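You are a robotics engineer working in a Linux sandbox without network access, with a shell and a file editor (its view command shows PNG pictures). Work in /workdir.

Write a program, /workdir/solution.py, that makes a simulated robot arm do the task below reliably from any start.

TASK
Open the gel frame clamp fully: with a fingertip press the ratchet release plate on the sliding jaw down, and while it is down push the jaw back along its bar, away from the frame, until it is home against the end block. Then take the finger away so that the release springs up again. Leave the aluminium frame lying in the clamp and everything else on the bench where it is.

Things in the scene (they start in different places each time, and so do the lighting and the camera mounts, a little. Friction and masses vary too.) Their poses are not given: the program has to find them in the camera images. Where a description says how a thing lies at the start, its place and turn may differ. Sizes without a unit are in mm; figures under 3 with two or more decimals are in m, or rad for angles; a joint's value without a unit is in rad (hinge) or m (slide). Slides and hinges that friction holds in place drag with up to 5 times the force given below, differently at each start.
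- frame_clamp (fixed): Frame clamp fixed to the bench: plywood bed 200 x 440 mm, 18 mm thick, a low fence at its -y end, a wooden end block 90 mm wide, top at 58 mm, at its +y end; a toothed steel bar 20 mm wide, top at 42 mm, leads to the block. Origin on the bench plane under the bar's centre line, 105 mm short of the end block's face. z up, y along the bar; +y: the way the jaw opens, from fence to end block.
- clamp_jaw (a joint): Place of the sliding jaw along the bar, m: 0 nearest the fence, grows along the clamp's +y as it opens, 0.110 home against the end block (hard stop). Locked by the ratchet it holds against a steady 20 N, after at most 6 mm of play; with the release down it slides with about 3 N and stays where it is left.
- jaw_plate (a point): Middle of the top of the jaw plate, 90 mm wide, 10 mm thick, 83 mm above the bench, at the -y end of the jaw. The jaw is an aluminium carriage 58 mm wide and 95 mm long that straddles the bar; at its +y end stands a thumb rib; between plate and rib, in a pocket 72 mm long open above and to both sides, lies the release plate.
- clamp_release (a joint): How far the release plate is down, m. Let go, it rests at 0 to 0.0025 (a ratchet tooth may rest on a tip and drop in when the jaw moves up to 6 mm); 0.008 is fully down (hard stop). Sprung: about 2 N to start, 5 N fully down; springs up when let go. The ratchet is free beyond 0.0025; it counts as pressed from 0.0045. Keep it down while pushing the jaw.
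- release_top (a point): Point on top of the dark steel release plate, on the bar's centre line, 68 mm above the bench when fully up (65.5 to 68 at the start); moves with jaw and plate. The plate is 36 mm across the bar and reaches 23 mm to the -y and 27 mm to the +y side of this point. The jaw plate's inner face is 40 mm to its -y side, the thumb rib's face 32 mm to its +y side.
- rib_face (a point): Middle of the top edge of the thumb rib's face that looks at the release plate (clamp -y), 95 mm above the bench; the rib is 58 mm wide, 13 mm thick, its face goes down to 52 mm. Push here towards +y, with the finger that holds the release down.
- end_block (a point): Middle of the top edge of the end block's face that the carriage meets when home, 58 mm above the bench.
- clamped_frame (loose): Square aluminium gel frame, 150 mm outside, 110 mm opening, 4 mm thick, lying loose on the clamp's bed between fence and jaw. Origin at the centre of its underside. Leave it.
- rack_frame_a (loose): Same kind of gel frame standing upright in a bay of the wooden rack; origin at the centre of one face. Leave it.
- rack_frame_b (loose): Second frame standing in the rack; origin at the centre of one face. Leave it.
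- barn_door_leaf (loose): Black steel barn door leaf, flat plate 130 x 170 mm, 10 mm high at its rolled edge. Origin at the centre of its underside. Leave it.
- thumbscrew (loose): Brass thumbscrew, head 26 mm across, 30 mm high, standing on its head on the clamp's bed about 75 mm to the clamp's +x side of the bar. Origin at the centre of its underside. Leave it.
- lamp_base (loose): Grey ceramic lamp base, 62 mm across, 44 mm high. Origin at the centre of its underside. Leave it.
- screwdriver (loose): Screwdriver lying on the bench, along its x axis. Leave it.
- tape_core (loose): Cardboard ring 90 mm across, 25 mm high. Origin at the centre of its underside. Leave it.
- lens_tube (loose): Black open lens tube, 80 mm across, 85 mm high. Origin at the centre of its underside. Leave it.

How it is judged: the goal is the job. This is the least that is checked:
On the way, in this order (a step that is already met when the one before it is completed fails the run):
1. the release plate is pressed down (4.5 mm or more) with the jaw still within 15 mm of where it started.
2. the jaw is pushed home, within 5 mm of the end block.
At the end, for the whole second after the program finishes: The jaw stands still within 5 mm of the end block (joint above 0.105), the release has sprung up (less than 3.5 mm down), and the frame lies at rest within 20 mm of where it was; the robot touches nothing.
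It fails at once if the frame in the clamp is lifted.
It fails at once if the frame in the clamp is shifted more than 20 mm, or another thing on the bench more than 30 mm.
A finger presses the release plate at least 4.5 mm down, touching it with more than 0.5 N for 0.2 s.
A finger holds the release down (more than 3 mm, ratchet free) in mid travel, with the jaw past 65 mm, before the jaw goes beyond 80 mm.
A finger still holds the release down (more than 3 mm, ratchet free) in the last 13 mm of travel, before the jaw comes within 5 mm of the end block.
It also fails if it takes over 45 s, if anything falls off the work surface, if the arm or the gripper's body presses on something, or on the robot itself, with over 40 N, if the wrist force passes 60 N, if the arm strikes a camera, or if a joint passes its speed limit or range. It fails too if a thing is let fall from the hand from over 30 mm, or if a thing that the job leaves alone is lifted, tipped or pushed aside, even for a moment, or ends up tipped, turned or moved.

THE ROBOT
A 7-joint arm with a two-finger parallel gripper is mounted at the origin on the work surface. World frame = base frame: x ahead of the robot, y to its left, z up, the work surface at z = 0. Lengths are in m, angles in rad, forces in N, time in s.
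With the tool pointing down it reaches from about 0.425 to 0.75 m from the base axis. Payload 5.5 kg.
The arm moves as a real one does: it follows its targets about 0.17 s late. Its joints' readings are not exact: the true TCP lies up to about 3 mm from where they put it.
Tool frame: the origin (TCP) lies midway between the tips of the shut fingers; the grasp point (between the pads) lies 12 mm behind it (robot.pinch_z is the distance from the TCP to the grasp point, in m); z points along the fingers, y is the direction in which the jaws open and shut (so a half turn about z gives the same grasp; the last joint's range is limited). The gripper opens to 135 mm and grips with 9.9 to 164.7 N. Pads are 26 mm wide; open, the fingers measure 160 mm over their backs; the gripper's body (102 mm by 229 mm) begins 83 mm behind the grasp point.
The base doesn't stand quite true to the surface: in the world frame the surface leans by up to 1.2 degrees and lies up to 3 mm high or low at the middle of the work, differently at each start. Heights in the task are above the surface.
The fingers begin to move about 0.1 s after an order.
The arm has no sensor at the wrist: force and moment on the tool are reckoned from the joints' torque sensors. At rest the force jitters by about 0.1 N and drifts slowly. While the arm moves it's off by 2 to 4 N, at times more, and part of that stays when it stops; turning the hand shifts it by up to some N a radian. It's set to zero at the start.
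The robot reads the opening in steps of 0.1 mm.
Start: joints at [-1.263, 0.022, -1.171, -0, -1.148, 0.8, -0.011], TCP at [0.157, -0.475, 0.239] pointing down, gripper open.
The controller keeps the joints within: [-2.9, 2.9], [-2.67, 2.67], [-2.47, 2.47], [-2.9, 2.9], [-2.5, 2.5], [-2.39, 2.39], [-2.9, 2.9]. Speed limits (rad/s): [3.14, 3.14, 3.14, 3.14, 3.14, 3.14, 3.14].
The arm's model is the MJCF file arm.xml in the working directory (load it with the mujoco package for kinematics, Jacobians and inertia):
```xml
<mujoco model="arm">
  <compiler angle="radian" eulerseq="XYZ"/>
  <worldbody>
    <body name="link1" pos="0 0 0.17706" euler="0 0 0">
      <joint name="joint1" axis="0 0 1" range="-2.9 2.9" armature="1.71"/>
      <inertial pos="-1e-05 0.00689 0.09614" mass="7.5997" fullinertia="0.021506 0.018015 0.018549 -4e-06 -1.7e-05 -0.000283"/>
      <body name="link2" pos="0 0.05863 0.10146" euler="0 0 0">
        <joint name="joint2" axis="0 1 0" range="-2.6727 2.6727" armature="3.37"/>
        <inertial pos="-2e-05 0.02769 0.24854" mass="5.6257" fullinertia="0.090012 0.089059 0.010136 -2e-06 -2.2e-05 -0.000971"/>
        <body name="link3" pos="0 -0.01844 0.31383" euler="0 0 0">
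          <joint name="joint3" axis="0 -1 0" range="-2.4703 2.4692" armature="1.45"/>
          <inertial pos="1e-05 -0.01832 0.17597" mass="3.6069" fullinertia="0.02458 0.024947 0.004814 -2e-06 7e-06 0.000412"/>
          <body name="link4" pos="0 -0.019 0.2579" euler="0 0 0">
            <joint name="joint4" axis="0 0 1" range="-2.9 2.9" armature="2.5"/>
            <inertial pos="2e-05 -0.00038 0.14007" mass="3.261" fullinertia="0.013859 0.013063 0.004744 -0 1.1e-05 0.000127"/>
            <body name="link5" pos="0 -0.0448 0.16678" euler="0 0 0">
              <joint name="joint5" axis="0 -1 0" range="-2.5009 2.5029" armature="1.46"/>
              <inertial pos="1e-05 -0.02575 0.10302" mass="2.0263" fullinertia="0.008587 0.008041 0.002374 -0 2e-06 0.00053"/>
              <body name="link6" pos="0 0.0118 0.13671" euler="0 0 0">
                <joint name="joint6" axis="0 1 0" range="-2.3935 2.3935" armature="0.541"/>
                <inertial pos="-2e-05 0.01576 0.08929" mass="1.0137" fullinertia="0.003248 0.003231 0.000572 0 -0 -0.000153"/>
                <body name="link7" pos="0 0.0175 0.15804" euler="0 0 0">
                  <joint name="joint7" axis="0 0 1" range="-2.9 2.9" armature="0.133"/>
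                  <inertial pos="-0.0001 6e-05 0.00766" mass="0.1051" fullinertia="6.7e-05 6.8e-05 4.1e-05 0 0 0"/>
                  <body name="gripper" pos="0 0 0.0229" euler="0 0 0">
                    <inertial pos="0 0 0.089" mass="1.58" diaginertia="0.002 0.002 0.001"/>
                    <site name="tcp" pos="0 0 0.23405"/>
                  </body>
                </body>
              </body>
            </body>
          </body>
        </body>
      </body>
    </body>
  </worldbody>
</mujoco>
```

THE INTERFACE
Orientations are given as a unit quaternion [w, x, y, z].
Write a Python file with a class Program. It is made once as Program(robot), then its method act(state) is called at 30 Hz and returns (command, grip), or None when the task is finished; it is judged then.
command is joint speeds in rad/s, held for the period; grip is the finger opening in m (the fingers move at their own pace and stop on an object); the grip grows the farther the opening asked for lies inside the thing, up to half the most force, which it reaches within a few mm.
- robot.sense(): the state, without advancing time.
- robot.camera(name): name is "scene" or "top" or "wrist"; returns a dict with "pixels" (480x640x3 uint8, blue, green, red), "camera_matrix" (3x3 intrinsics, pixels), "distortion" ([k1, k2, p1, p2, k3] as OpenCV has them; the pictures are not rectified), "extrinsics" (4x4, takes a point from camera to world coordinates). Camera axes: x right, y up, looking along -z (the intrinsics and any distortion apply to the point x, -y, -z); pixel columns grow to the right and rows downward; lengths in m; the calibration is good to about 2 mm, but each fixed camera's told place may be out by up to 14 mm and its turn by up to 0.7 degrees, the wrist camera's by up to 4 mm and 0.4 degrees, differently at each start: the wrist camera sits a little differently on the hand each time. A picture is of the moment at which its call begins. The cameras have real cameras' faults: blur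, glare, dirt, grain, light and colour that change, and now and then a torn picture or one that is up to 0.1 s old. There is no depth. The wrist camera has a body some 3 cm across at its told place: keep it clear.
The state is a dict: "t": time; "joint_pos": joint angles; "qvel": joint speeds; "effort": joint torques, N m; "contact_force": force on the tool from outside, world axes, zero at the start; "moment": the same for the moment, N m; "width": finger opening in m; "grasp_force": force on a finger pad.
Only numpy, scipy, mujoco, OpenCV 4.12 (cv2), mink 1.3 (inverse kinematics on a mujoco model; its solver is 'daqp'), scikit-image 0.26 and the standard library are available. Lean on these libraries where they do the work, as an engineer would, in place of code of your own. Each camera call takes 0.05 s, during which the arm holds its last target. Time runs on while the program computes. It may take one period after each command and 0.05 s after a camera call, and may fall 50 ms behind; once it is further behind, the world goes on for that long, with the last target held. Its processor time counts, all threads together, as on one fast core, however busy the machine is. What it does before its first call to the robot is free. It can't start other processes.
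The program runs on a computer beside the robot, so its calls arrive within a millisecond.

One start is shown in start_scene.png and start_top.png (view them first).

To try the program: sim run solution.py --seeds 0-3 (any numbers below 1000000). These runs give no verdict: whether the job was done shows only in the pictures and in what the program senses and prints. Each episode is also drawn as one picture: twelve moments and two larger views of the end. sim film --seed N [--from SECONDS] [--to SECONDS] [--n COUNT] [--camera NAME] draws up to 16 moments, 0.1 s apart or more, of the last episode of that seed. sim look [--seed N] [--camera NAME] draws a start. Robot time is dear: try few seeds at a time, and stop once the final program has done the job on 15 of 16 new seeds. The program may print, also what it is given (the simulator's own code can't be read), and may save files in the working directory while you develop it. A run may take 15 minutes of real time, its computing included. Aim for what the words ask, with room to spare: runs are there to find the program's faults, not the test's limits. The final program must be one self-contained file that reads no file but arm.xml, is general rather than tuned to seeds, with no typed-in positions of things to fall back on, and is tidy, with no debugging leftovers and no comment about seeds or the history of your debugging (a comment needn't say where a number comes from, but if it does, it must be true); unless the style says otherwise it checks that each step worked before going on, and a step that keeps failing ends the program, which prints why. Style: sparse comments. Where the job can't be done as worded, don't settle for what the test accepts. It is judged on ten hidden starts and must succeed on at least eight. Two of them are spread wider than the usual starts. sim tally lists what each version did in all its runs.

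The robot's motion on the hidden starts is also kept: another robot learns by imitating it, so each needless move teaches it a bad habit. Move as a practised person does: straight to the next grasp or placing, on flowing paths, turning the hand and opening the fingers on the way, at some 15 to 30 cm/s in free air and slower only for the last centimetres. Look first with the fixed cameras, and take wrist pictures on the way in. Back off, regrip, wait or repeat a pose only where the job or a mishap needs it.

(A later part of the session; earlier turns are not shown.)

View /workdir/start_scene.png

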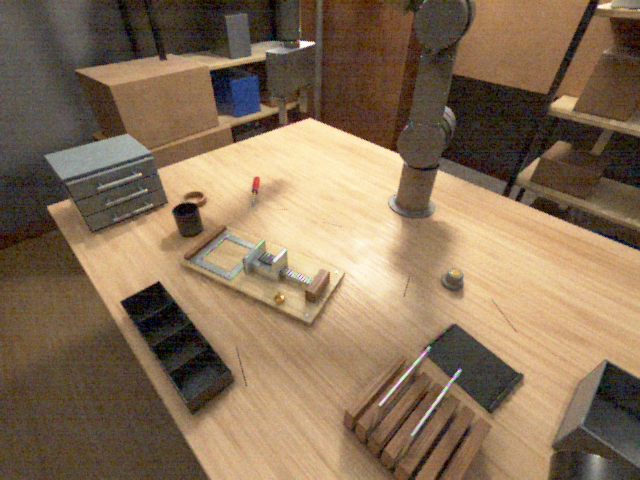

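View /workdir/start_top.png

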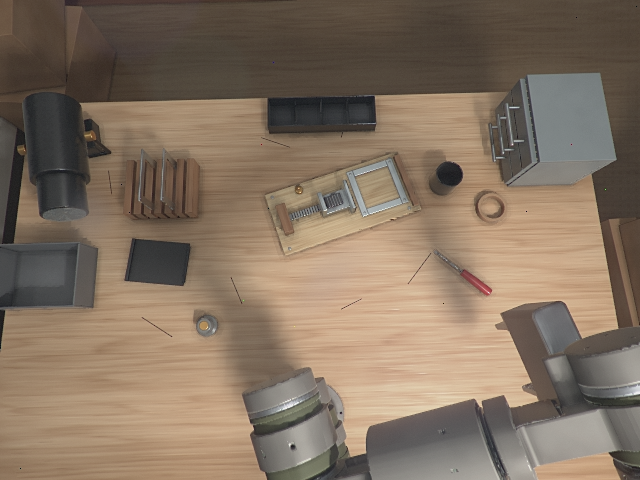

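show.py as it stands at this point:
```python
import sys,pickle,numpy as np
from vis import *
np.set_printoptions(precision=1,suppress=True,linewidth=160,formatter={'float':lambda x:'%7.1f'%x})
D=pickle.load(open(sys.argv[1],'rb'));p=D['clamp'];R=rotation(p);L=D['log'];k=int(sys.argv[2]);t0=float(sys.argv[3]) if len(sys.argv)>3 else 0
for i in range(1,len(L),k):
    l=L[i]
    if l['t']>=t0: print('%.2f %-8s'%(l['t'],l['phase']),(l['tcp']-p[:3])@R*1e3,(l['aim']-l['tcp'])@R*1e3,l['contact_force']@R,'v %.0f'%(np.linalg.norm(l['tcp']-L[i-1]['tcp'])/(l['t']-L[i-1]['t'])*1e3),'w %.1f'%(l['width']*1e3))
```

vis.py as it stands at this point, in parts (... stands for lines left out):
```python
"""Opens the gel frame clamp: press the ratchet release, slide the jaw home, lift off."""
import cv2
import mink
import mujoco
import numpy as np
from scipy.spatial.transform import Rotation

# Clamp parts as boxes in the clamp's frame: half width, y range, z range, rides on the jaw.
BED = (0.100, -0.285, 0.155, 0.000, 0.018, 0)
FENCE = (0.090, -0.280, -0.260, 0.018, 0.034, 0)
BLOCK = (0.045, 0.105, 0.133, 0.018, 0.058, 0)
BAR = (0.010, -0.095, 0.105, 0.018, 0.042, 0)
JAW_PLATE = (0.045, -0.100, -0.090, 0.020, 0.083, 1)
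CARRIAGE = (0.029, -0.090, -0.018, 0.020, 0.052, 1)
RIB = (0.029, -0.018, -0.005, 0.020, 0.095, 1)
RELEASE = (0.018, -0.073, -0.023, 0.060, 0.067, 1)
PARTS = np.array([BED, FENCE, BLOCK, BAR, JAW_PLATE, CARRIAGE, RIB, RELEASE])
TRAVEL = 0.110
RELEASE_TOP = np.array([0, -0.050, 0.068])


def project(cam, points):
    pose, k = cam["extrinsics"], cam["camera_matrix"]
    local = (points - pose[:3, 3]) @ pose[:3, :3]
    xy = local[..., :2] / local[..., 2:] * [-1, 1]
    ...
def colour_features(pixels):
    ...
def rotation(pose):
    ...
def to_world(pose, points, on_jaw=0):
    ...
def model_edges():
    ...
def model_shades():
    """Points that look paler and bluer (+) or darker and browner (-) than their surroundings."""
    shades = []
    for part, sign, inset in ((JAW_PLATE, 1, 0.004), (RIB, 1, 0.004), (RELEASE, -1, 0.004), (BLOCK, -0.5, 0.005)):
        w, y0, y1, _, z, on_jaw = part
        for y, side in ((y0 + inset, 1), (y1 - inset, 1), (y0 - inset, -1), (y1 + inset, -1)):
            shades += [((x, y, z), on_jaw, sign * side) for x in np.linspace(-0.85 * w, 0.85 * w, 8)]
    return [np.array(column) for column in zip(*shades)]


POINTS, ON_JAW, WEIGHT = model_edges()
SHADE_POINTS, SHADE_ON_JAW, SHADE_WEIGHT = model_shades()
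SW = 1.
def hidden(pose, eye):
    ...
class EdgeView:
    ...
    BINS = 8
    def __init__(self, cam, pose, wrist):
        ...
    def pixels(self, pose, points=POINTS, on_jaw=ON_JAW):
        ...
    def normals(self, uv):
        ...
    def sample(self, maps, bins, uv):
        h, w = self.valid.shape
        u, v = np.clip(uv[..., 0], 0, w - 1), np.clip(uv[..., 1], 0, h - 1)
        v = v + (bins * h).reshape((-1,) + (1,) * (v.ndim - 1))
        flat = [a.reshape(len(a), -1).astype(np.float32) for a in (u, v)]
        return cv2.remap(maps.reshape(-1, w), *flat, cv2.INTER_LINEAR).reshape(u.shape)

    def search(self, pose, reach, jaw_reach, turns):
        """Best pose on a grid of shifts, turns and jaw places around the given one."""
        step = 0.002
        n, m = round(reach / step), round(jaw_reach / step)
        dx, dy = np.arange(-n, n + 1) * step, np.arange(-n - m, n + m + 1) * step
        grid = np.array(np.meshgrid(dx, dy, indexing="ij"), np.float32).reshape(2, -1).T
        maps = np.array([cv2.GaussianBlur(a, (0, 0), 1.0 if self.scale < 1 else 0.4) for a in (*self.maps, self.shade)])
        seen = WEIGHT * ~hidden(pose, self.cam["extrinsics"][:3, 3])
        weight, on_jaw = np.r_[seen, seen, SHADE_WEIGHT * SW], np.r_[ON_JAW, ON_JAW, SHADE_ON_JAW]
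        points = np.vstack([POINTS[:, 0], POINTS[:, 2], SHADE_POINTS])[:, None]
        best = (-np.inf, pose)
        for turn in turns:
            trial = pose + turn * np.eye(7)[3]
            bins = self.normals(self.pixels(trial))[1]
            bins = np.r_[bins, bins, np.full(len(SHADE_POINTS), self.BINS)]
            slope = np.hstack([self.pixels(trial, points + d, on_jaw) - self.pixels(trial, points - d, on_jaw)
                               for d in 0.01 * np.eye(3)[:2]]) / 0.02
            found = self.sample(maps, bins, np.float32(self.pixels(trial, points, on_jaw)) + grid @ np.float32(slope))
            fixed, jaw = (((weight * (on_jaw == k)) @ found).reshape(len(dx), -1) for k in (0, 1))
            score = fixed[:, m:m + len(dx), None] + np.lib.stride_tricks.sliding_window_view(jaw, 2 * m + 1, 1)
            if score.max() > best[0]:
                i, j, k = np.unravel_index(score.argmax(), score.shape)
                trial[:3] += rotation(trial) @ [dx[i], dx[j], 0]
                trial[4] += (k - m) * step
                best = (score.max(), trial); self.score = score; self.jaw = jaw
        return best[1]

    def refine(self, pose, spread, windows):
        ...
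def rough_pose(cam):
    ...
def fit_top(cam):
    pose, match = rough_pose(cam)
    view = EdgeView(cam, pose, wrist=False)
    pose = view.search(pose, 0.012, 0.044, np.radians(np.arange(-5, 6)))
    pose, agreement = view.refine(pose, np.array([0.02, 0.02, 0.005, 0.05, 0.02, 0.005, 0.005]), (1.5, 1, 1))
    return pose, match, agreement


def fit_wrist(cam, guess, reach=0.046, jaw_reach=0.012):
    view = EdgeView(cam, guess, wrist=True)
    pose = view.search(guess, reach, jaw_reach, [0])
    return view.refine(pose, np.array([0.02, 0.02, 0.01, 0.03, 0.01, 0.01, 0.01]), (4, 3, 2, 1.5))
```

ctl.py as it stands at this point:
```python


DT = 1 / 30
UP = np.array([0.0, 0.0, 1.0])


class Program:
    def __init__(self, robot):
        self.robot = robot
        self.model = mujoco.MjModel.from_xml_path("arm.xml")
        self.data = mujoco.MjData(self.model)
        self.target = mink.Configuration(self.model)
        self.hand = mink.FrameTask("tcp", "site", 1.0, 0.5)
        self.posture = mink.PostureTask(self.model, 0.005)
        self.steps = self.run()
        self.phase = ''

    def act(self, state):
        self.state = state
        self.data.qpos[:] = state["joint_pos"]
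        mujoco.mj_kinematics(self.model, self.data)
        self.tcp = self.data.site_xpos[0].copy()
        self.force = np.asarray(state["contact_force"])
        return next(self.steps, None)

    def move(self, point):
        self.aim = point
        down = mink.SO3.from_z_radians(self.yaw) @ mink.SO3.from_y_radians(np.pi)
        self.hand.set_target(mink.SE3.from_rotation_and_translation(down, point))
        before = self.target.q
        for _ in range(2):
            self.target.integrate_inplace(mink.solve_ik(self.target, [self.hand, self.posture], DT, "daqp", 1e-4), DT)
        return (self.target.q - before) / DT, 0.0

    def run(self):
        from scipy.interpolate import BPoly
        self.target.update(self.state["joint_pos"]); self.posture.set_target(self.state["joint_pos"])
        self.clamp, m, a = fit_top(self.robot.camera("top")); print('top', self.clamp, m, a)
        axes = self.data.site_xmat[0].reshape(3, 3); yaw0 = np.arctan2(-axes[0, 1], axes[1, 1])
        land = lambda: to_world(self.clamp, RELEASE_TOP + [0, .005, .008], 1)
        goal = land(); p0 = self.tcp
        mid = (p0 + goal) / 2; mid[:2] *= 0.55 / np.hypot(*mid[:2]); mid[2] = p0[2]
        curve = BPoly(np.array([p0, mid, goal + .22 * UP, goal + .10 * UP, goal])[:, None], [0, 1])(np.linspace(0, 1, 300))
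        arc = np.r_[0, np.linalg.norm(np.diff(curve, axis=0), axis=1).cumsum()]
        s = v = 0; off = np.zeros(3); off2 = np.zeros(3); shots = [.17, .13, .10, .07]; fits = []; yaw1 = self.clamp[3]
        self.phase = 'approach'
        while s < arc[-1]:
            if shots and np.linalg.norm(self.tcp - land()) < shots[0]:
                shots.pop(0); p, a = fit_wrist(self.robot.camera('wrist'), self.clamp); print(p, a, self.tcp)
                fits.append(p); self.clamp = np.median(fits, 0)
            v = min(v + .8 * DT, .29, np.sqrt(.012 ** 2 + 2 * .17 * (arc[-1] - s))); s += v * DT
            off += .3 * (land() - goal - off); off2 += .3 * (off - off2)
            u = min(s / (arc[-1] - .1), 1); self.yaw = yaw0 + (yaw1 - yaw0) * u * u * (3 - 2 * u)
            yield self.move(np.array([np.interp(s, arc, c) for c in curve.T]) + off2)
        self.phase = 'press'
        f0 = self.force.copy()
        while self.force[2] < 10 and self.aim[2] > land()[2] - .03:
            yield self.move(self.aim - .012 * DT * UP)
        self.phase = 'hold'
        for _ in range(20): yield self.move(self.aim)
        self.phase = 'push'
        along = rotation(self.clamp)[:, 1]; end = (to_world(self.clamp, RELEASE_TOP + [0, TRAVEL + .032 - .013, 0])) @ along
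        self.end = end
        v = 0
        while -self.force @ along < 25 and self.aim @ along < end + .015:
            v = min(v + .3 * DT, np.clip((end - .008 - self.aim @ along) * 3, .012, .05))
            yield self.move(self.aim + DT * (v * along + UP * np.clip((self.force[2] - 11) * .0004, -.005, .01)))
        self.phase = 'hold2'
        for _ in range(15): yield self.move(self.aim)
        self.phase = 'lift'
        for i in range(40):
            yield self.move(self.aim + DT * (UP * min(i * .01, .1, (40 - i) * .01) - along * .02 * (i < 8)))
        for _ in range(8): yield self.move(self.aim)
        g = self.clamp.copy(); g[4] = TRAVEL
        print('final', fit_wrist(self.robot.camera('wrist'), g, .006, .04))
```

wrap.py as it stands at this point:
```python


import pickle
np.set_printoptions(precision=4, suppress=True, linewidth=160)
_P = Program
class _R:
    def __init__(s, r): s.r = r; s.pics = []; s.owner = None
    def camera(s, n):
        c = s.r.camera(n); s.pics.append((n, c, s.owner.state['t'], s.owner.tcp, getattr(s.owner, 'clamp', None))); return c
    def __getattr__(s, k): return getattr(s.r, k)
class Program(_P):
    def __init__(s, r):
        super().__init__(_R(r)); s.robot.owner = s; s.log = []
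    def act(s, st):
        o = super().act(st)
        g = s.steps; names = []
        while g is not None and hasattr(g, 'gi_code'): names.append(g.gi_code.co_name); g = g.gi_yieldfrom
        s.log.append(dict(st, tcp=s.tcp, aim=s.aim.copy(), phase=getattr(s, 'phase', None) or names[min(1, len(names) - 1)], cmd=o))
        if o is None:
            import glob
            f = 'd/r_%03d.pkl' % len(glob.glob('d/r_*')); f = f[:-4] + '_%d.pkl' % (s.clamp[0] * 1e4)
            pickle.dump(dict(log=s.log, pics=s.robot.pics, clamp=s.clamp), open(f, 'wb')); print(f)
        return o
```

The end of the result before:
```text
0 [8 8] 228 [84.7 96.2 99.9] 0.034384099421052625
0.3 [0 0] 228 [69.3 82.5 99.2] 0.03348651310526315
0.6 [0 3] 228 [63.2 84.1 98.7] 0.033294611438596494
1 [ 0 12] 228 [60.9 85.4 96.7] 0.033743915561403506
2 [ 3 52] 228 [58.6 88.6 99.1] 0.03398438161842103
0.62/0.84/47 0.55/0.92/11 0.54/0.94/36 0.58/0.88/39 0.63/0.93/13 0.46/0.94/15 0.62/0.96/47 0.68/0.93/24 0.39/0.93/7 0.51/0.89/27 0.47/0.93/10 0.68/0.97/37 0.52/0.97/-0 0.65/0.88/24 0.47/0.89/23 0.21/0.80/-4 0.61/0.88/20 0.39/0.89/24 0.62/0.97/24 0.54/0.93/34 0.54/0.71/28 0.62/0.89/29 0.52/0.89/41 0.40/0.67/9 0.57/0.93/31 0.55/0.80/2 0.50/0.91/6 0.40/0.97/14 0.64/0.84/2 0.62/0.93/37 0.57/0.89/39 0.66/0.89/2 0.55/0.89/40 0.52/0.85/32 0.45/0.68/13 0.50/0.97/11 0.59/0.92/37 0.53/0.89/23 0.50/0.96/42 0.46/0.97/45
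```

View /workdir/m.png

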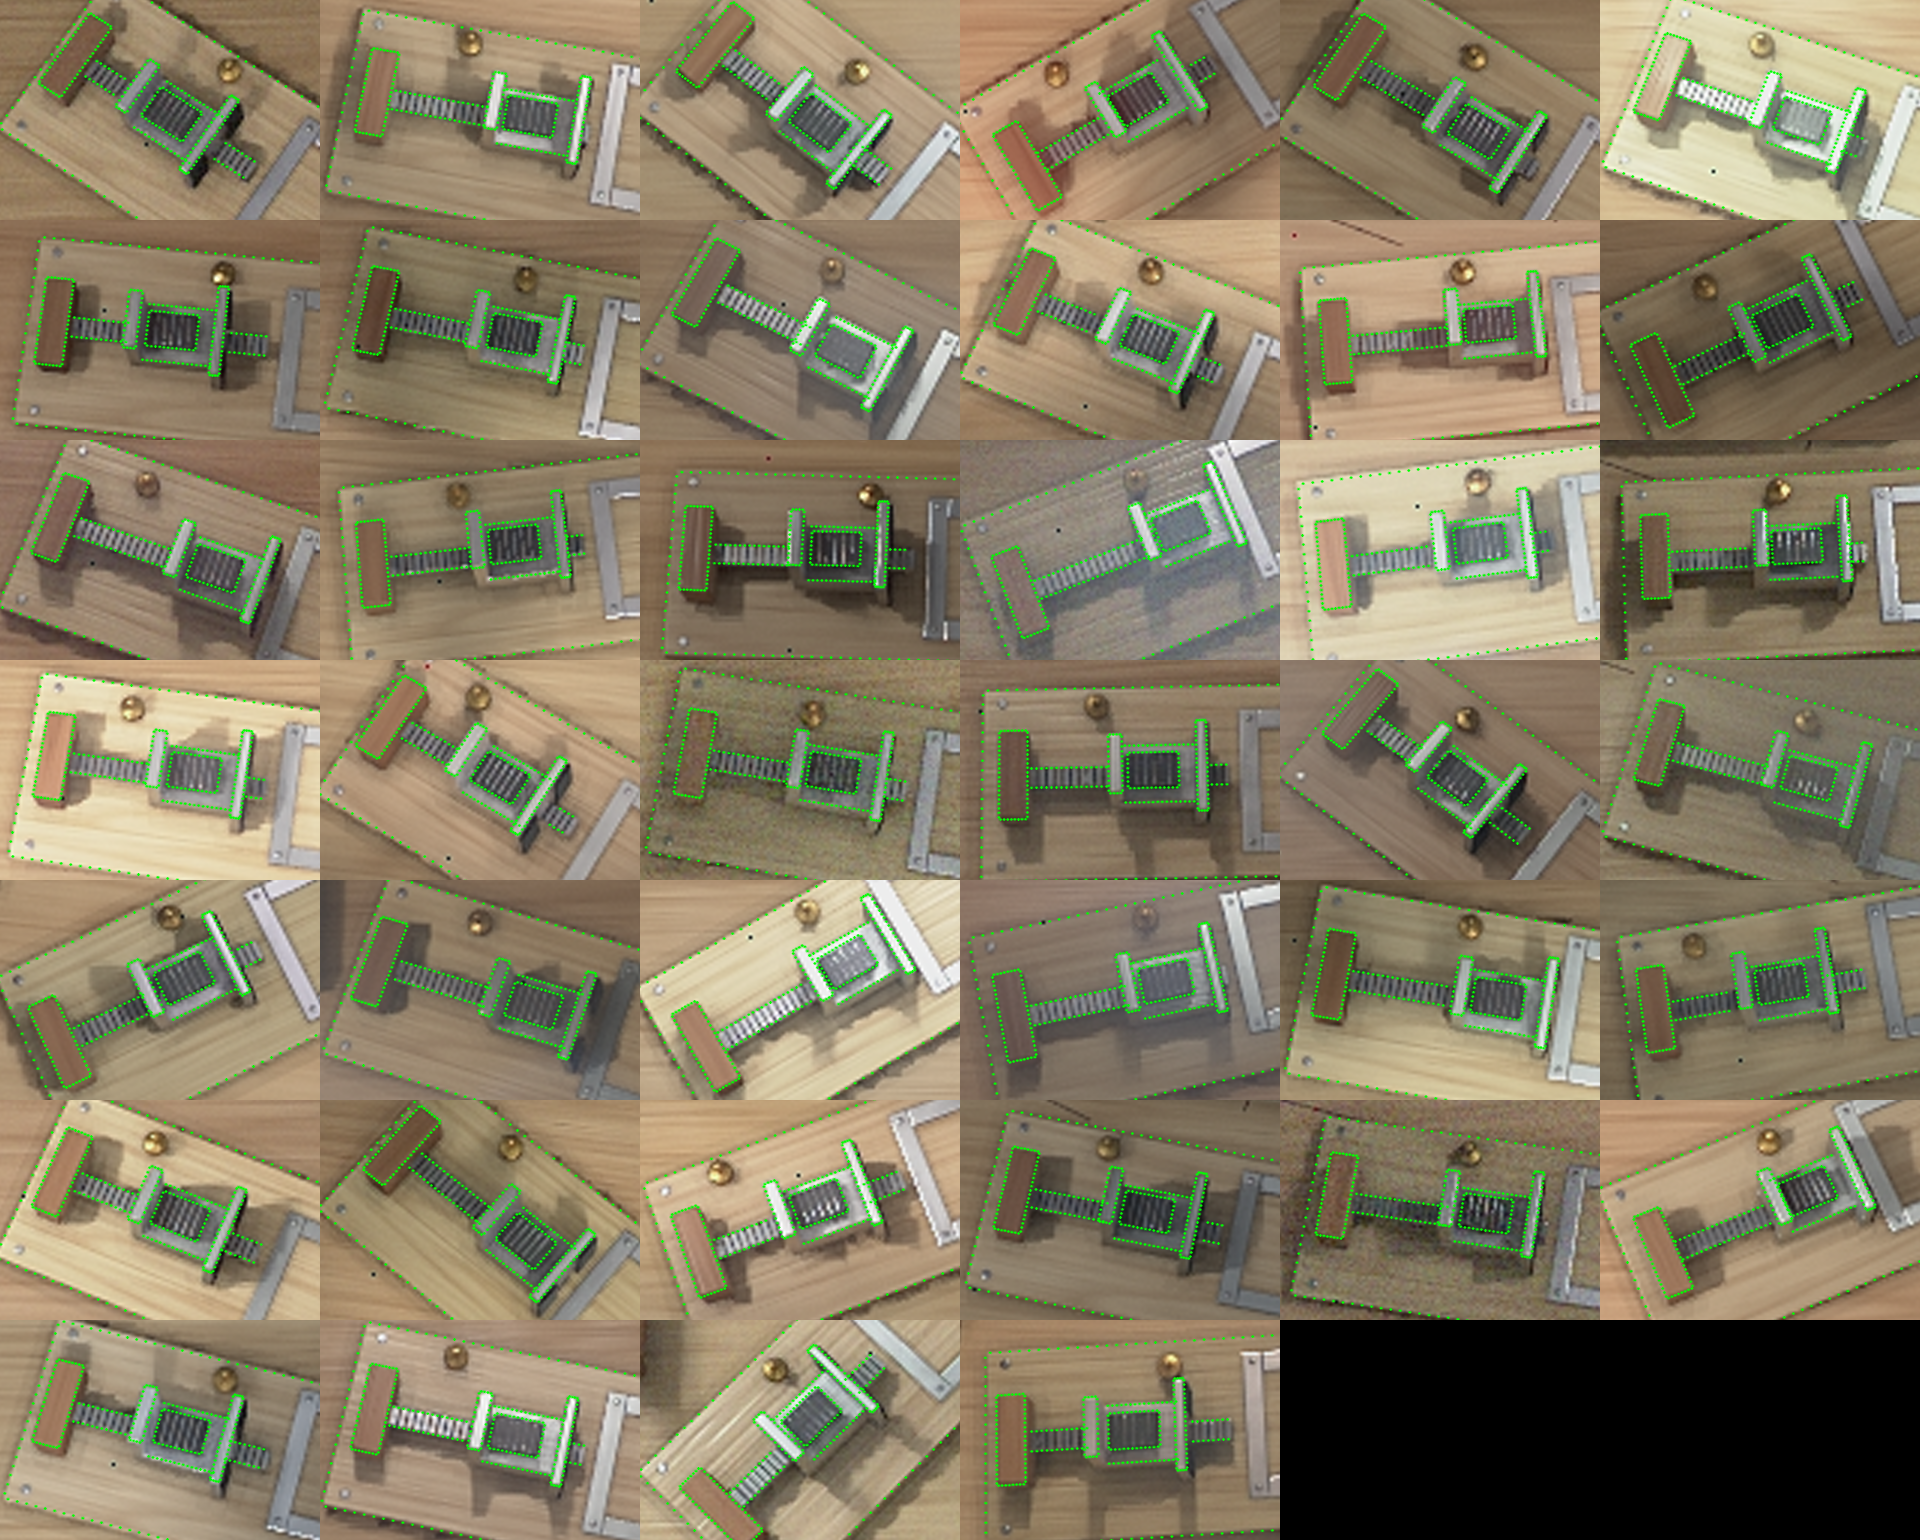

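```bash
cd /workdir; python - <<'E'
s=open('vis.py').read()
s=s.replace("SW = 1.\n","").replace(" * SW]","]").replace("; self.score = score; self.jaw = jaw","")
s=s.replace("((JAW_PLATE, 1, 0.004), (RIB, 1, 0.004), (RELEASE, -1, 0.004), (BLOCK, -0.5, 0.005)):","((JAW_PLATE, 0.5), (RIB, 0.5), (RELEASE, -0.5), (BLOCK, -0.15)):").replace("for part, sign, inset in","for part, sign in").replace("    shades = []\n","    shades, inset = [], 0.004\n")
s=s.replace("reach=0.046, jaw_reach=0.012","reach, jaw_reach")
s=s.replace("from scipy.spatial","from scipy.interpolate import BPoly\nfrom scipy.spatial")
s=s.replace('''import Rotation

''','''import Rotation

DT = 1 / 30
UP = np.array([0.0, 0.0, 1.0])
FINGER = 0.013  # from the TCP to the back of a shut finger
RIB_GAP = 0.009  # between finger and rib on landing
CRUISE, TOUCH_SPEED, PRESS_SPEED, PUSH_SPEED, SEAT_SPEED = 0.29, 0.02, 0.012, 0.08, 0.018
STOP_FORCE, HOLD_FORCE, HOME_FORCE, MAX_FORCE = 9.0, 11.0, 20.0, 35.0
MIN_AGREEMENT = 0.5
ATTEMPTS = 3

''',1)
s=s.replace("TRAVEL = 0.110\n","JAW_TRAVEL, RELEASE_TRAVEL = 0.110, 0.008\n")
open('vis.py','w').write(s)
E
cat > ctl.py <<'E'


def landing(pose):
    """Where the fingertip meets the release, just short of the rib."""
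    return to_world(pose, np.array([0, RIB[1] - FINGER - RIB_GAP, RELEASE_HEIGHT]), 1)


def swoop(start, goal):
    """Points and arc lengths of a curve that swings round the base and ends straight down."""
    middle = (start + goal) / 2
    middle[:2] *= (np.hypot(*start[:2]) + np.hypot(*goal[:2])) / (2 * np.hypot(*middle[:2]))
    middle[2] = start[2]
    height = min(0.22, 0.09 + 0.3 * np.hypot(*(goal - start)[:2]))
    controls = np.array([start, middle, goal + height * UP, goal + 0.45 * height * UP, goal])
    points = BPoly(controls[:, None], [0, 1])(np.linspace(0, 1, 300))
    return points, np.r_[0, np.linalg.norm(np.diff(points, axis=0), axis=1).cumsum()]


def ease(u):
    u = np.clip(u, 0, 1)
    return u * u * (3 - 2 * u)


class StepFailed(Exception):
    pass


class Program:
    def __init__(self, robot):
        self.robot = robot
        model = mujoco.MjModel.from_xml_path("arm.xml")
        self.measured, self.target = mink.Configuration(model), mink.Configuration(model)
        self.hand = mink.FrameTask("tcp", "site", position_cost=1.0, orientation_cost=0.5)
        self.posture = mink.PostureTask(model, cost=0.005)
        self.limits = [mink.ConfigurationLimit(model),
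                       mink.VelocityLimit(model, {model.joint(i).name: 1.0 for i in range(model.njnt)})]
        self.forces = deque(maxlen=8)
        self.steps = self.run()

    def act(self, state):
        self.state = state
        self.measured.update(state["joint_pos"])
        self.tcp = self.measured.data.site("tcp").xpos.copy()
        self.forces.append(np.asarray(state["contact_force"]))
        return next(self.steps, None)

    @property
    def force(self):
        return self.forces[-1] - self.force_zero

    def move(self, point):
        """The command that takes the target of the shut, downward hand to the point."""
        self.aim = point
        down = mink.SO3.from_z_radians(self.yaw) @ mink.SO3.from_y_radians(np.pi)
        self.hand.set_target(mink.SE3.from_rotation_and_translation(down, point))
        before = self.target.q
        for _ in range(2):
            speed = mink.solve_ik(self.target, [self.hand, self.posture], DT, "daqp", 1e-4, limits=self.limits)
            self.target.integrate_inplace(speed, DT)
        return (self.target.q - before) / DT, 0.0

    def run(self):
        self.target.update(self.state["joint_pos"])
        self.posture.set_target_from_configuration(self.target)
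        axes = self.target.data.site("tcp").xmat.reshape(3, 3)
        self.aim, self.yaw = self.tcp, np.arctan2(-axes[0, 1], axes[1, 1])
        if not self.find_clamp():
            print("Stopped: the clamp was not found in the top camera's pictures.")
            return
        for _ in range(ATTEMPTS):
            fault = None
            try:
                yield from self.approach()
                yield from self.press()
                yield from self.push()
            except StepFailed as error:
                fault = str(error)
            yield from self.lift()
            if self.find_jaw() and not fault and self.clamp[4] < JAW_TRAVEL - 0.005:
                fault = "the wrist camera sees the jaw short of the end block"
            if not fault:
                return
            print(f"Attempt failed: {fault}.")
        print(f"Stopped after {ATTEMPTS} attempts: {fault}.")

    def find_clamp(self):
        for _ in range(5):
            self.clamp, match, agreement = fit_top(self.robot.camera("top"))
            if match > 0.15 and agreement > MIN_AGREEMENT:
                return True
        return False

    def find_jaw(self):
        for _ in range(3):
            pose, agreement = fit_wrist(self.robot.camera("wrist"), self.clamp, 0.012, 0.02)
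            if agreement > MIN_AGREEMENT:
                self.clamp = pose
                return True
        return False

    def look(self, fits):
        """Add a wrist picture to the clamp's pose; tells whether two of the pictures bear it out."""
        pose, agreement = fit_wrist(self.robot.camera("wrist"), self.clamp, 0.046, 0.008)
        if agreement > MIN_AGREEMENT:
            fits.append(pose)
            self.clamp = np.median(fits, axis=0)
        return sum(np.hypot(*(landing(fit) - landing(self.clamp))[:2]) < 0.003 for fit in fits) >= 2

    def approach(self):
        """One curve to just above the release, bent towards it by the wrist pictures."""
        goal, fits, confirmed = landing(self.clamp), [], False
        points, arc = swoop(self.aim, goal + 0.006 * UP)
        start_yaw, end_yaw = self.yaw, self.clamp[3] - np.pi * round(self.clamp[3] / np.pi)
        wanted = lagged = bend = np.zeros(3)
        done = speed = looks = next_look = 0
        while done < arc[-1]:
            near = np.linalg.norm(self.tcp - landing(self.clamp)) < 0.18
            if near and self.state["t"] >= next_look and (looks < 4 or not confirmed):
                if looks == 12:
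                    raise StepFailed("the wrist pictures do not show where the release is")
                confirmed, looks, next_look = self.look(fits), looks + 1, self.state["t"] + 0.16
                wanted = landing(self.clamp) - goal
            if looks and self.forces[-1][2] - self.forces[0][2] > STOP_FORCE:
                raise StepFailed("the finger met something above the release")
            left = arc[-1] - done
            speed = min(speed + 0.8 * DT, CRUISE, np.sqrt(TOUCH_SPEED ** 2 + 0.44 * left))
            if not confirmed or np.linalg.norm(wanted - bend) > 0.004:  # stay above the rib until lined up
                speed = min(speed, np.sqrt(2.0 * max(left - 0.04, 0)))
            done += speed * DT
            lagged = lagged + 0.3 * (wanted - lagged)
            bend = bend + 0.3 * (lagged - bend)
            self.yaw = start_yaw + (end_yaw - start_yaw) * ease(done / (0.85 * arc[-1]))
            yield self.move(np.array([np.interp(done, arc, axis) for axis in points.T]) + bend)

    def press(self):
        """Down until the release meets its hard stop."""
        self.force_zero = np.median(self.forces, axis=0)
        top = landing(self.clamp)[2]
        bottom = top - RELEASE_TRAVEL
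        while self.force[2] < STOP_FORCE:
            if self.tcp[2] < bottom - 0.009:
                raise StepFailed("the finger missed the release")
            yield self.move(self.aim - (TOUCH_SPEED if self.aim[2] > top - 0.002 else PRESS_SPEED) * DT * UP)
        if self.tcp[2] > bottom + 0.012:
            raise StepFailed("the finger stopped too high to have pressed the release")
        # The target leads the arm, and joint friction hides a load that would come out in the push.
        relief = (self.tcp[2] + 0.0025 - self.aim[2]) * UP
        for _ in range(2):
            yield self.move(self.aim + relief / 2)

    def push(self):
        """Along the bar, holding the release on its stop, until the jaw will go no further."""
        along = rotation(self.clamp)[:, 1]
        home = to_world(self.clamp, np.array([0, RIB[1] + JAW_TRAVEL - FINGER, RELEASE_HEIGHT])) @ along
        speed, trail = 0.0, deque(maxlen=3)
        while True:
            left, resistance = home - self.tcp @ along, -self.force @ along
            trail.append(left)
            stalled = len(trail) == 3 and trail[0] - left < 0.0004 and resistance > HOME_FORCE
            if stalled or resistance > MAX_FORCE or self.force[2] > MAX_FORCE + 10 or left < -0.012:
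                break
            speed = min(speed + 0.25 * DT, np.clip(2.5 * (left - 0.008), SEAT_SPEED, PUSH_SPEED))
            rise = np.clip(0.0004 * (self.force[2] - HOLD_FORCE), -0.005, 0.012)
            yield self.move(self.aim + (speed * along + rise * UP) * DT)
        self.clamp[4] = np.clip(JAW_TRAVEL - left, self.clamp[4], JAW_TRAVEL)
        if abs(left) > 0.010 or resistance < HOME_FORCE:
            raise StepFailed(f"the push ended {left * 1000:.0f} mm from home, against {resistance:.0f} N")

    def lift(self):
        """Unload the rib and rise, drawing away from it only once the release is let go."""
        along = rotation(self.clamp)[:, 1]
        start, low, lead = self.aim, self.tcp[2], (self.aim - self.tcp) @ along
        height, ticks, free = max(self.clamp[2] + 0.17 - start[2], 0), 24, 0
        for tick in range(1, ticks + 5):
            free += self.tcp[2] > low + 0.005
            back = lead * min(tick / 3, 1) + 0.006 * ease(free / 8)
            yield self.move(start + height * ease(tick / ticks) * UP - back * along)
E
sed -i 's/^RELEASE_TOP = .*/RELEASE_HEIGHT = 0.068/; s/^import cv2$/from collections import deque\n\nimport cv2/' vis.py
cat > mk.sh <<'E'
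cat vis.py ctl.py > solution.py; cat solution.py wrap.py > dev.py
E
python - <<'E'
s=open('wrap.py').read()
s=s.replace("getattr(s.owner, 'clamp', None)))","np.copy(getattr(s.owner, 'clamp', 0))))")
s=s.replace("getattr(s, 'phase', None) or names[min(1, len(names) - 1)]","(names or ['end'])[-1]")
s+='''
_fw = fit_wrist
def fit_wrist(*a):
    p, g = _fw(*a); print('w land', (landing(p) * 1e3).round(1), 'yaw %.1f jaw %.1f agree %.2f' % (np.degrees(p[3]), p[4] * 1e3, g)); return p, g
'''
open('wrap.py','w').write(s)
E
sh mk.sh; sim run dev.py --seeds 1-2
```

```text
seed 1: ran (9.4 s, 0.37 s of it while the program computed)
  peaks (forces smoothed over 0.04 s; joint_speed as a share of its limit): {'wrist_N': 29.46, 'joint_speed': 0.2}
  printed:
    w land [555.6  -0.7  65.7] yaw 19.3 jaw 15.8 agree 0.84
    w land [557.1  -2.1  62.3] yaw 19.3 jaw 11.7 agree 0.81
    w land [557.1  -1.9  63.3] yaw 19.3 jaw 12.2 agree 0.71
    w land [557.   -1.5  64.4] yaw 19.4 jaw 12.9 agree 0.73
    w land [526.   87.6  66.1] yaw 19.3 jaw 108.8 agree 0.68
    d/r_003_5487.pkl
seed 2: ran (9.19 s, 0.36 s of it while the program computed)
  peaks (forces smoothed over 0.04 s; joint_speed as a share of its limit): {'wrist_N': 29.04, 'joint_speed': 0.2}
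  printed:
    w land [536.7  82.8  67.4] yaw -14.2 jaw 27.8 agree 0.74
    w land [537.3  82.9  65.6] yaw -14.2 jaw 27.3 agree 0.67
    w land [536.9  82.9  67.6] yaw -14.1 jaw 28.1 agree 0.78
    w land [537.1  82.3  66.3] yaw -14.2 jaw 26.7 agree 0.78
    w land [557.  159.6  67.3] yaw -14.3 jaw 108.1 agree 0.75
    d/r_002_5403.pkl
seed 1 drawn, picture: /workdir/pics/film_12_1.png
seed 2 drawn, picture: /workdir/pics/film_12_2.png
2 run
```

```bash
cd /workdir; python show.py d/r_003_5487.pkl 2 2.3; python show.py d/r_002_5403.pkl 2 4.2
```

```bash
cd /workdir; sim film --seed 1 --from 5 --to 9 --n 16 --camera wrist
```

```text
2.32 approach [ -138.4  -126.2   243.3] [   43.7    38.1    -8.9] [    1.9     4.5     0.4] v 289 w 0.4
2.38 approach [ -123.7  -113.9   241.2] [   42.8    38.5   -11.3] [    2.9     5.9    -0.4] v 290 w 0.4
2.45 approach [ -109.2  -101.5   238.4] [   41.8    38.7   -14.3] [    3.2     4.0    -0.3] v 289 w 0.4
2.52 approach [  -95.5   -88.7   234.8] [   40.7    38.2   -17.8] [    3.3     3.9     1.6] v 286 w 0.4
2.58 approach [  -82.6   -75.6   230.2] [   39.1    36.4   -21.7] [    3.8     4.4     0.5] v 283 w 0.4
2.65 approach [  -71.2   -62.4   224.3] [   37.3    33.3   -25.7] [    3.4     4.5     1.0] v 275 w 0.4
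2.77 approach [  -50.8   -43.0   213.8] [   26.0    16.8   -26.6] [    3.2     7.5     0.3] v 253 w 0.4
2.83 approach [  -41.4   -36.1   208.8] [   24.0    10.0   -33.8] [    2.0     7.9     2.2] v 183 w 0.4
2.95 approach [  -27.1   -29.7   192.9] [   15.3     3.3   -30.8] [    2.8     6.4     1.5] v 196 w 0.4
3.02 approach [  -21.5   -28.1   183.6] [   13.7     1.8   -34.4] [    4.3     6.2     3.5] v 158 w 0.4
3.13 approach [  -13.1   -27.2   165.4] [    8.2     0.9   -28.4] [    4.2     7.1     1.0] v 175 w 0.4
3.20 approach [  -10.0   -26.9   156.4] [    6.9     0.8   -30.7] [    3.9     6.2     2.9] v 139 w 0.4
3.32 approach [   -5.6   -26.7   139.7] [    3.6     0.7   -24.3] [    3.4     7.1     1.4] v 150 w 0.4
3.38 approach [   -4.1   -26.6   131.8] [    2.8     0.7   -25.5] [    2.1     6.2     2.6] v 117 w 0.4
3.45 approach [   -2.9   -26.4   123.8] [    1.9     0.6   -25.6] [    4.0     6.7     2.2] v 124 w 0.4
3.52 approach [   -1.8   -26.3   115.3] [    1.1     0.6   -24.2] [    5.0     7.8     1.6] v 129 w 0.4
3.58 approach [   -1.1   -26.2   106.9] [    0.5     0.5   -21.9] [    3.8     7.6     0.5] v 125 w 0.4
3.65 approach [   -0.7   -26.1    99.1] [    0.1     0.4   -19.2] [    2.6     7.1     1.9] v 114 w 0.4
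3.72 approach [   -0.4   -26.0    92.2] [   -0.1     0.3   -16.3] [    3.6     6.9     1.0] v 100 w 0.4
3.78 approach [   -0.3   -26.0    86.2] [   -0.2     0.3   -13.4] [    3.7     7.1     1.2] v 86 w 0.4
3.85 approach [   -0.2   -26.0    81.3] [   -0.3     0.2    -9.9] [    4.0     6.1     1.7] v 71 w 0.4
3.92 press    [   -0.1   -25.9    77.4] [   -0.4     0.2    -7.3] [    4.2     6.5     1.6] v 55 w 0.4
3.98 press    [   -0.1   -25.9    74.6] [   -0.4     0.2    -5.9] [    2.6     6.7     1.5] v 38 w 0.4
4.05 press    [   -0.0   -26.0    72.6] [   -0.5     0.3    -5.2] [    3.3     7.2     1.0] v 28 w 0.4
4.12 press    [    0.0   -26.0    71.0] [   -0.5     0.3    -4.9] [    4.6     6.4     0.8] v 23 w 0.4
4.18 press    [    0.1   -26.0    69.5] [   -0.6     0.3    -4.8] [    4.0     6.2     1.5] v 22 w 0.4
4.25 press    [    0.1   -26.0    68.1] [   -0.6     0.3    -4.7] [    2.9     6.7     3.0] v 20 w 0.4
4.32 press    [    0.1   -25.9    66.8] [   -0.5     0.3    -4.2] [    3.1     7.4     3.9] v 19 w 0.4
4.38 press    [    0.1   -25.9    65.5] [   -0.5     0.3    -3.8] [    2.0     8.3     2.7] v 19 w 0.4
4.45 press    [    0.0   -25.9    64.4] [   -0.5     0.3    -3.5] [    2.1     5.7     3.5] v 16 w 0.4
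4.52 press    [    0.0   -25.9    63.5] [   -0.5     0.3    -3.3] [    2.6     5.8     4.1] v 14 w 0.4
4.58 press    [    0.0   -25.9    62.6] [   -0.5     0.2    -3.2] [    2.7     6.8     5.0] v 13 w 0.4
4.65 press    [    0.0   -25.9    61.7] [   -0.5     0.2    -3.1] [    1.9     6.2     6.0] v 13 w 0.4
4.72 press    [    0.0   -25.9    60.9] [   -0.5     0.2    -3.1] [    2.5     7.6     5.6] v 12 w 0.4
4.78 press    [    0.0   -25.9    60.3] [   -0.5     0.2    -0.2] [    1.3     8.4    17.4] v 6 w 0.4
4.85 push     [    0.1   -25.9    60.2] [   -0.5     0.5     2.7] [    0.6     8.4    21.5] v 1 w 0.4
4.92 push     [    0.1   -25.9    60.2] [   -0.5     1.9     2.9] [    0.4     8.4    21.4] v 0 w 0.4
4.98 push     [    0.1   -25.8    60.2] [   -0.6     4.3     3.2] [   -1.0     5.5    21.3] v 3 w 0.4
5.05 push     [    0.2   -25.4    60.2] [   -0.7     7.5     3.4] [   -3.2    -0.1    21.0] v 7 w 0.4
5.12 push     [    0.4   -24.3    60.2] [   -0.9    11.1     3.7] [   -8.1    -0.4    23.3] v 21 w 0.4
5.18 push     [    0.7   -22.1    60.1] [   -1.1    14.2     4.1] [  -14.6    -1.6    26.1] v 38 w 0.4
5.25 push     [    0.6   -18.5    60.2] [   -1.0    16.0     4.3] [  -10.3    -1.5    19.5] v 58 w 0.4
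5.32 push     [    0.5   -14.0    60.3] [   -0.9    16.8     4.3] [   -6.0    -1.5    16.0] v 70 w 0.4
5.38 push     [    0.4    -9.0    60.4] [   -0.8    17.1     4.2] [   -3.0    -2.3    10.3] v 77 w 0.4
5.45 push     [    0.4    -3.7    60.5] [   -0.9    17.2     4.0] [   -3.1    -3.1     8.8] v 79 w 0.4
5.52 push     [    0.4     1.6    60.5] [   -0.9    17.3     3.9] [   -0.8    -1.9     9.2] v 79 w 0.4
5.58 push     [    0.5     6.9    60.6] [   -0.9    17.3     3.8] [   -3.6    -2.7     9.9] v 80 w 0.4
5.65 push     [    0.5    12.2    60.6] [   -0.9    17.3     3.7] [   -2.3    -1.7     8.5] v 80 w 0.4
5.72 push     [    0.6    17.5    60.6] [   -1.0    17.3     3.7] [   -2.8    -2.8    10.4] v 80 w 0.4
5.78 push     [    0.6    22.9    60.7] [   -1.0    17.3     3.6] [   -2.6    -3.7    11.4] v 80 w 0.4
5.85 push     [    0.6    28.2    60.7] [   -1.0    17.3     3.6] [   -3.3    -3.2    11.8] v 80 w 0.4
5.92 push     [    0.7    33.6    60.7] [   -1.1    17.2     3.6] [   -2.7    -1.3    13.3] v 80 w 0.4
5.98 push     [    0.7    38.9    60.8] [   -1.1    17.2     3.6] [   -4.4    -2.3    12.5] v 80 w 0.4
6.05 push     [    0.8    44.3    60.8] [   -1.1    16.9     3.5] [   -1.1    -2.9    13.4] v 80 w 0.4
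6.12 push     [    0.8    49.6    60.9] [   -1.2    15.6     3.5] [   -2.9    -2.7    12.6] v 79 w 0.4
6.18 push     [    0.8    54.7    60.9] [   -1.2    13.7     3.5] [   -2.4    -2.3    12.3] v 75 w 0.4
6.25 push     [    0.9    59.3    60.9] [   -1.2    11.5     3.5] [   -2.0    -1.1    13.0] v 67 w 0.4
6.32 push     [    0.9    63.3    61.0] [   -1.3     9.3     3.5] [   -1.7    -0.5    13.1] v 56 w 0.4
6.38 push     [    0.9    66.5    61.0] [   -1.3     7.4     3.5] [   -2.1    -2.2    13.4] v 45 w 0.4
6.45 push     [    0.9    68.9    61.0] [   -1.3     6.2     3.5] [   -1.0    -6.0    12.3] v 33 w 0.4
6.52 push     [    1.6    70.6    61.1] [   -1.9     5.7     3.4] [    1.1    -5.5    10.7] v 25 w 0.4
6.58 push     [    1.9    72.0    61.1] [   -2.3     5.4     3.3] [    2.3    -4.0     9.9] v 22 w 0.4
6.65 push     [    2.2    73.4    61.1] [   -2.6     5.3     3.3] [    3.2    -3.4    10.4] v 20 w 0.4
6.72 push     [    2.4    74.6    61.1] [   -2.8     5.2     3.2] [    1.9    -4.2     9.7] v 19 w 0.4
6.78 push     [    2.6    75.8    61.1] [   -3.0     5.2     3.1] [    2.8    -4.5    10.3] v 18 w 0.4
6.85 push     [    2.8    77.0    61.1] [   -3.1     5.2     3.1] [    3.1    -3.5     9.6] v 18 w 0.4
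6.92 push     [    2.9    78.2    61.1] [   -3.3     5.3     3.0] [    3.4    -4.9     9.9] v 18 w 0.4
6.98 push     [    3.0    79.3    61.1] [   -3.4     5.3     3.0] [    4.3    -5.4    11.4] v 18 w 0.4
7.05 push     [    3.1    80.5    61.1] [   -3.5     5.3     3.0] [    4.0    -6.8    10.0] v 18 w 0.4
7.12 lift     [    3.2    80.7    61.1] [   -3.5     3.8     3.5] [    1.2   -16.1    10.4] v 1 w 0.4
7.18 lift     [    3.2    80.7    61.1] [   -3.5    -0.0     7.4] [    0.9   -18.4     8.8] v 1 w 0.4
7.25 lift     [    3.1    80.7    61.1] [   -3.5    -0.0    14.5] [    4.0   -16.5     6.4] v 1 w 0.4
7.32 lift     [    3.0    80.7    61.2] [   -3.5    -0.1    24.1] [    9.6   -17.3    -4.6] v 2 w 0.4
7.38 lift     [    3.0    80.7    62.7] [   -3.5    -0.1    34.1] [    4.4   -15.1   -13.4] v 35 w 0.4
7.45 lift     [    2.6    80.8    68.4] [   -3.1    -0.6    41.0] [    4.8    -5.7   -14.6] v 102 w 0.4
7.52 lift     [    1.6    81.0    77.3] [   -2.2    -2.5    45.1] [    3.3    -0.3    -7.5] v 143 w 0.4
7.58 lift     [    1.5    81.1    88.6] [   -2.1    -4.8    46.4] [    4.3     6.6    -3.1] v 177 w 0.4
7.65 lift     [    2.1    80.8   101.1] [   -2.7    -6.1    45.3] [    2.9     6.1    -2.0] v 190 w 0.4
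7.72 lift     [    2.6    79.5   113.6] [   -3.3    -5.2    42.5] [    3.5     6.7    -0.6] v 187 w 0.4
7.78 lift     [    2.9    78.1   125.5] [   -3.6    -3.8    37.8] [    3.4     5.7    -1.2] v 177 w 0.4
7.85 lift     [    3.1    77.1   136.3] [   -3.8    -2.8    30.9] [    4.2     6.6    -0.7] v 157 w 0.4
7.92 lift     [    2.5    76.3   146.1] [   -3.2    -2.0    21.7] [    3.1     5.9    -1.2] v 146 w 0.4
7.98 lift     [    1.5    75.6   154.4] [   -2.2    -1.3    13.3] [    4.6     6.2     0.7] v 117 w 0.4
8.05 run      [    1.0    74.9   160.0] [   -1.7    -0.6     7.7] [    2.6     7.3    -0.4] v 75 w 0.4
4.24 press    [    0.2   -11.1    74.7] [   -0.6    -0.1    -5.2] [   -0.6     1.5     2.3] v 28 w 0.4
4.31 press    [    0.2   -11.1    73.1] [   -0.6    -0.1    -4.9] [    1.1     1.2     1.7] v 23 w 0.4
4.38 press    [    0.3   -11.1    71.6] [   -0.7    -0.1    -4.8] [    2.0     1.3     2.6] v 22 w 0.4
4.44 press    [    0.3   -11.1    70.2] [   -0.7    -0.1    -4.7] [    0.7     2.5     2.9] v 21 w 0.4
4.51 press    [    0.2   -11.1    68.8] [   -0.6    -0.1    -4.4] [   -0.9     1.9     2.0] v 21 w 0.4
4.58 press    [    0.3   -11.1    67.6] [   -0.7    -0.1    -3.9] [   -0.8     2.5     6.2] v 17 w 0.4
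4.64 press    [    0.3   -11.1    66.5] [   -0.7    -0.1    -3.6] [   -0.1     1.5     5.0] v 16 w 0.4
4.71 press    [    0.3   -11.1    65.5] [   -0.7    -0.1    -3.4] [    0.4     1.2     5.4] v 15 w 0.4
4.78 press    [    0.3   -11.1    64.5] [   -0.7    -0.1    -3.3] [    0.8     2.1     4.4] v 14 w 0.4
4.84 press    [    0.3   -11.0    63.7] [   -0.7    -0.2    -3.2] [   -0.3     2.5     5.8] v 13 w 0.4
4.91 press    [    0.3   -11.0    62.8] [   -0.7    -0.2    -3.2] [   -0.5     2.3     5.8] v 13 w 0.4
4.97 press    [    0.4   -11.0    62.3] [   -0.8    -0.2    -0.3] [   -3.4     2.4    16.9] v 5 w 0.4
5.04 push     [    0.4   -10.9    62.2] [   -0.8     0.0     2.7] [   -4.3     3.1    20.3] v 1 w 0.4
5.11 push     [    0.4   -11.0    62.2] [   -0.8     1.4     2.9] [   -4.2     2.9    20.4] v 0 w 0.4
5.17 push     [    0.3   -10.8    62.2] [   -0.7     3.7     3.1] [   -2.0    -1.7    19.5] v 4 w 0.4
5.24 push     [    0.2   -10.5    62.2] [   -0.6     7.1     3.3] [    0.3   -10.6    17.7] v 6 w 0.4
5.31 push     [    0.1    -9.3    62.2] [   -0.6    10.6     3.3] [    2.2   -10.5    15.0] v 22 w 0.4
5.38 push     [    0.1    -6.9    62.3] [   -0.6    13.6     3.3] [   -0.1   -11.0    14.6] v 41 w 0.4
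5.44 push     [    0.2    -3.4    62.3] [   -0.7    15.3     3.4] [   -1.8   -11.0    14.4] v 58 w 0.4
5.51 push     [    0.2     1.0    62.4] [   -0.7    16.3     3.3] [   -0.4   -12.0    12.9] v 68 w 0.4
5.58 push     [    0.2     5.9    62.5] [   -0.7    16.7     3.3] [   -0.4   -11.1    13.9] v 74 w 0.4
5.64 push     [    0.2    11.0    62.5] [   -0.7    17.0     3.3] [    0.0   -10.5    14.7] v 77 w 0.4
5.71 push     [    0.2    16.2    62.6] [   -0.7    17.1     3.2] [    0.7   -13.1    14.7] v 79 w 0.4
5.78 push     [    0.2    21.5    62.7] [   -0.7    17.1     3.2] [    0.6   -11.7    15.5] v 80 w 0.4
5.84 push     [    0.2    26.8    62.8] [   -0.7    17.1     3.2] [    0.2   -12.0    14.3] v 80 w 0.4
5.91 push     [    0.2    32.2    62.8] [   -0.7    17.1     3.2] [   -0.6   -10.2    14.7] v 80 w 0.4
5.97 push     [    0.2    37.5    62.9] [   -0.8    17.1     3.2] [   -0.2   -12.0    15.1] v 80 w 0.4
6.04 push     [    0.2    42.8    63.0] [   -0.8    16.9     3.2] [    0.0   -10.8    14.0] v 80 w 0.4
6.11 push     [    0.2    48.1    63.1] [   -0.8    15.8     3.2] [    1.1   -10.9    15.0] v 80 w 0.4
6.17 push     [    0.2    53.3    63.2] [   -0.8    14.0     3.2] [    0.9   -10.6    14.8] v 77 w 0.4
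6.24 push     [    0.2    58.0    63.2] [   -0.8    11.9     3.1] [    2.3   -11.4    14.1] v 69 w 0.4
6.31 push     [    0.2    62.1    63.3] [   -0.8     9.7     3.1] [    2.3   -12.4    14.4] v 59 w 0.4
6.38 push     [    0.2    65.5    63.3] [   -0.8     7.6     3.1] [   -0.1   -10.7    14.7] v 47 w 0.4
6.44 push     [    0.2    68.1    63.4] [   -0.8     6.2     3.2] [    0.1   -11.6    15.2] v 37 w 0.4
6.51 push     [    0.1    69.9    63.4] [   -0.7     5.5     3.2] [    0.5   -17.9    14.4] v 24 w 0.4
6.58 push     [   -0.1    71.0    63.4] [   -0.5     5.7     3.3] [    2.0   -17.2    14.7] v 17 w 0.4
6.64 push     [   -0.2    72.1    63.4] [   -0.4     5.8     3.3] [    1.1   -15.6    15.8] v 17 w 0.4
6.71 push     [   -0.3    73.3    63.4] [   -0.3     5.8     3.4] [    2.5   -16.8    13.9] v 18 w 0.4
6.78 push     [   -0.4    74.5    63.4] [   -0.2     5.8     3.4] [    2.5   -16.0    14.6] v 18 w 0.4
6.84 push     [   -0.5    75.7    63.4] [   -0.1     5.8     3.5] [    1.7   -16.0    14.8] v 18 w 0.4
6.91 lift     [   -0.6    75.8    63.4] [   -0.0     4.2     4.1] [    2.3   -22.1    15.8] v 1 w 0.4
6.97 lift     [   -0.6    75.8    63.4] [   -0.0     0.0     7.9] [    2.6   -24.5    16.4] v 1 w 0.4
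7.04 lift     [   -0.6    75.7    63.5] [    0.0     0.0    15.0] [    3.0   -22.5    12.9] v 0 w 0.4
7.11 lift     [   -0.7    75.7    63.7] [    0.1     0.1    24.4] [    5.5   -19.2    -3.4] v 6 w 0.4
7.17 lift     [   -0.8    75.7    65.5] [    0.3     0.0    33.9] [    0.9   -13.3    -8.1] v 39 w 0.4
7.24 lift     [   -0.9    75.8    70.6] [    0.4    -0.3    41.2] [   -0.8    -5.2    -9.5] v 91 w 0.4
7.31 lift     [   -0.5    76.1    79.3] [    0.0    -2.2    45.3] [   -0.1    -2.9    -5.9] v 143 w 0.4
7.38 lift     [   -0.0    76.4    91.2] [   -0.4    -4.7    45.9] [    0.0     1.1    -2.6] v 193 w 0.4
7.44 lift     [    0.2    76.5   105.8] [   -0.6    -6.4    42.6] [   -1.1     1.8    -2.4] v 223 w 0.4
7.51 lift     [    0.3    75.3   120.6] [   -0.7    -5.5    37.5] [   -0.1     0.2    -2.1] v 220 w 0.4
7.58 lift     [    0.6    73.5   134.2] [   -0.9    -3.7    30.9] [    1.7     1.3    -1.1] v 202 w 0.4
7.64 lift     [    0.8    72.0   146.2] [   -1.2    -2.3    22.8] [   -0.5     0.9    -1.2] v 172 w 0.4
7.71 lift     [    1.0    71.0   155.8] [   -1.3    -1.2    13.7] [    0.6     1.1    -1.8] v 136 w 0.4
7.78 lift     [    1.1    70.3   162.6] [   -1.4    -0.5     7.0] [   -1.6     3.3    -1.6] v 91 w 0.4
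7.84 run      [    0.8    70.2   166.4] [   -1.2    -0.4     3.2] [    0.3     0.5    -1.1] v 47 w 0.4
```

```text
picture: /workdir/pics/part_0_1.png
```

View /workdir/pics/part_0_1.png

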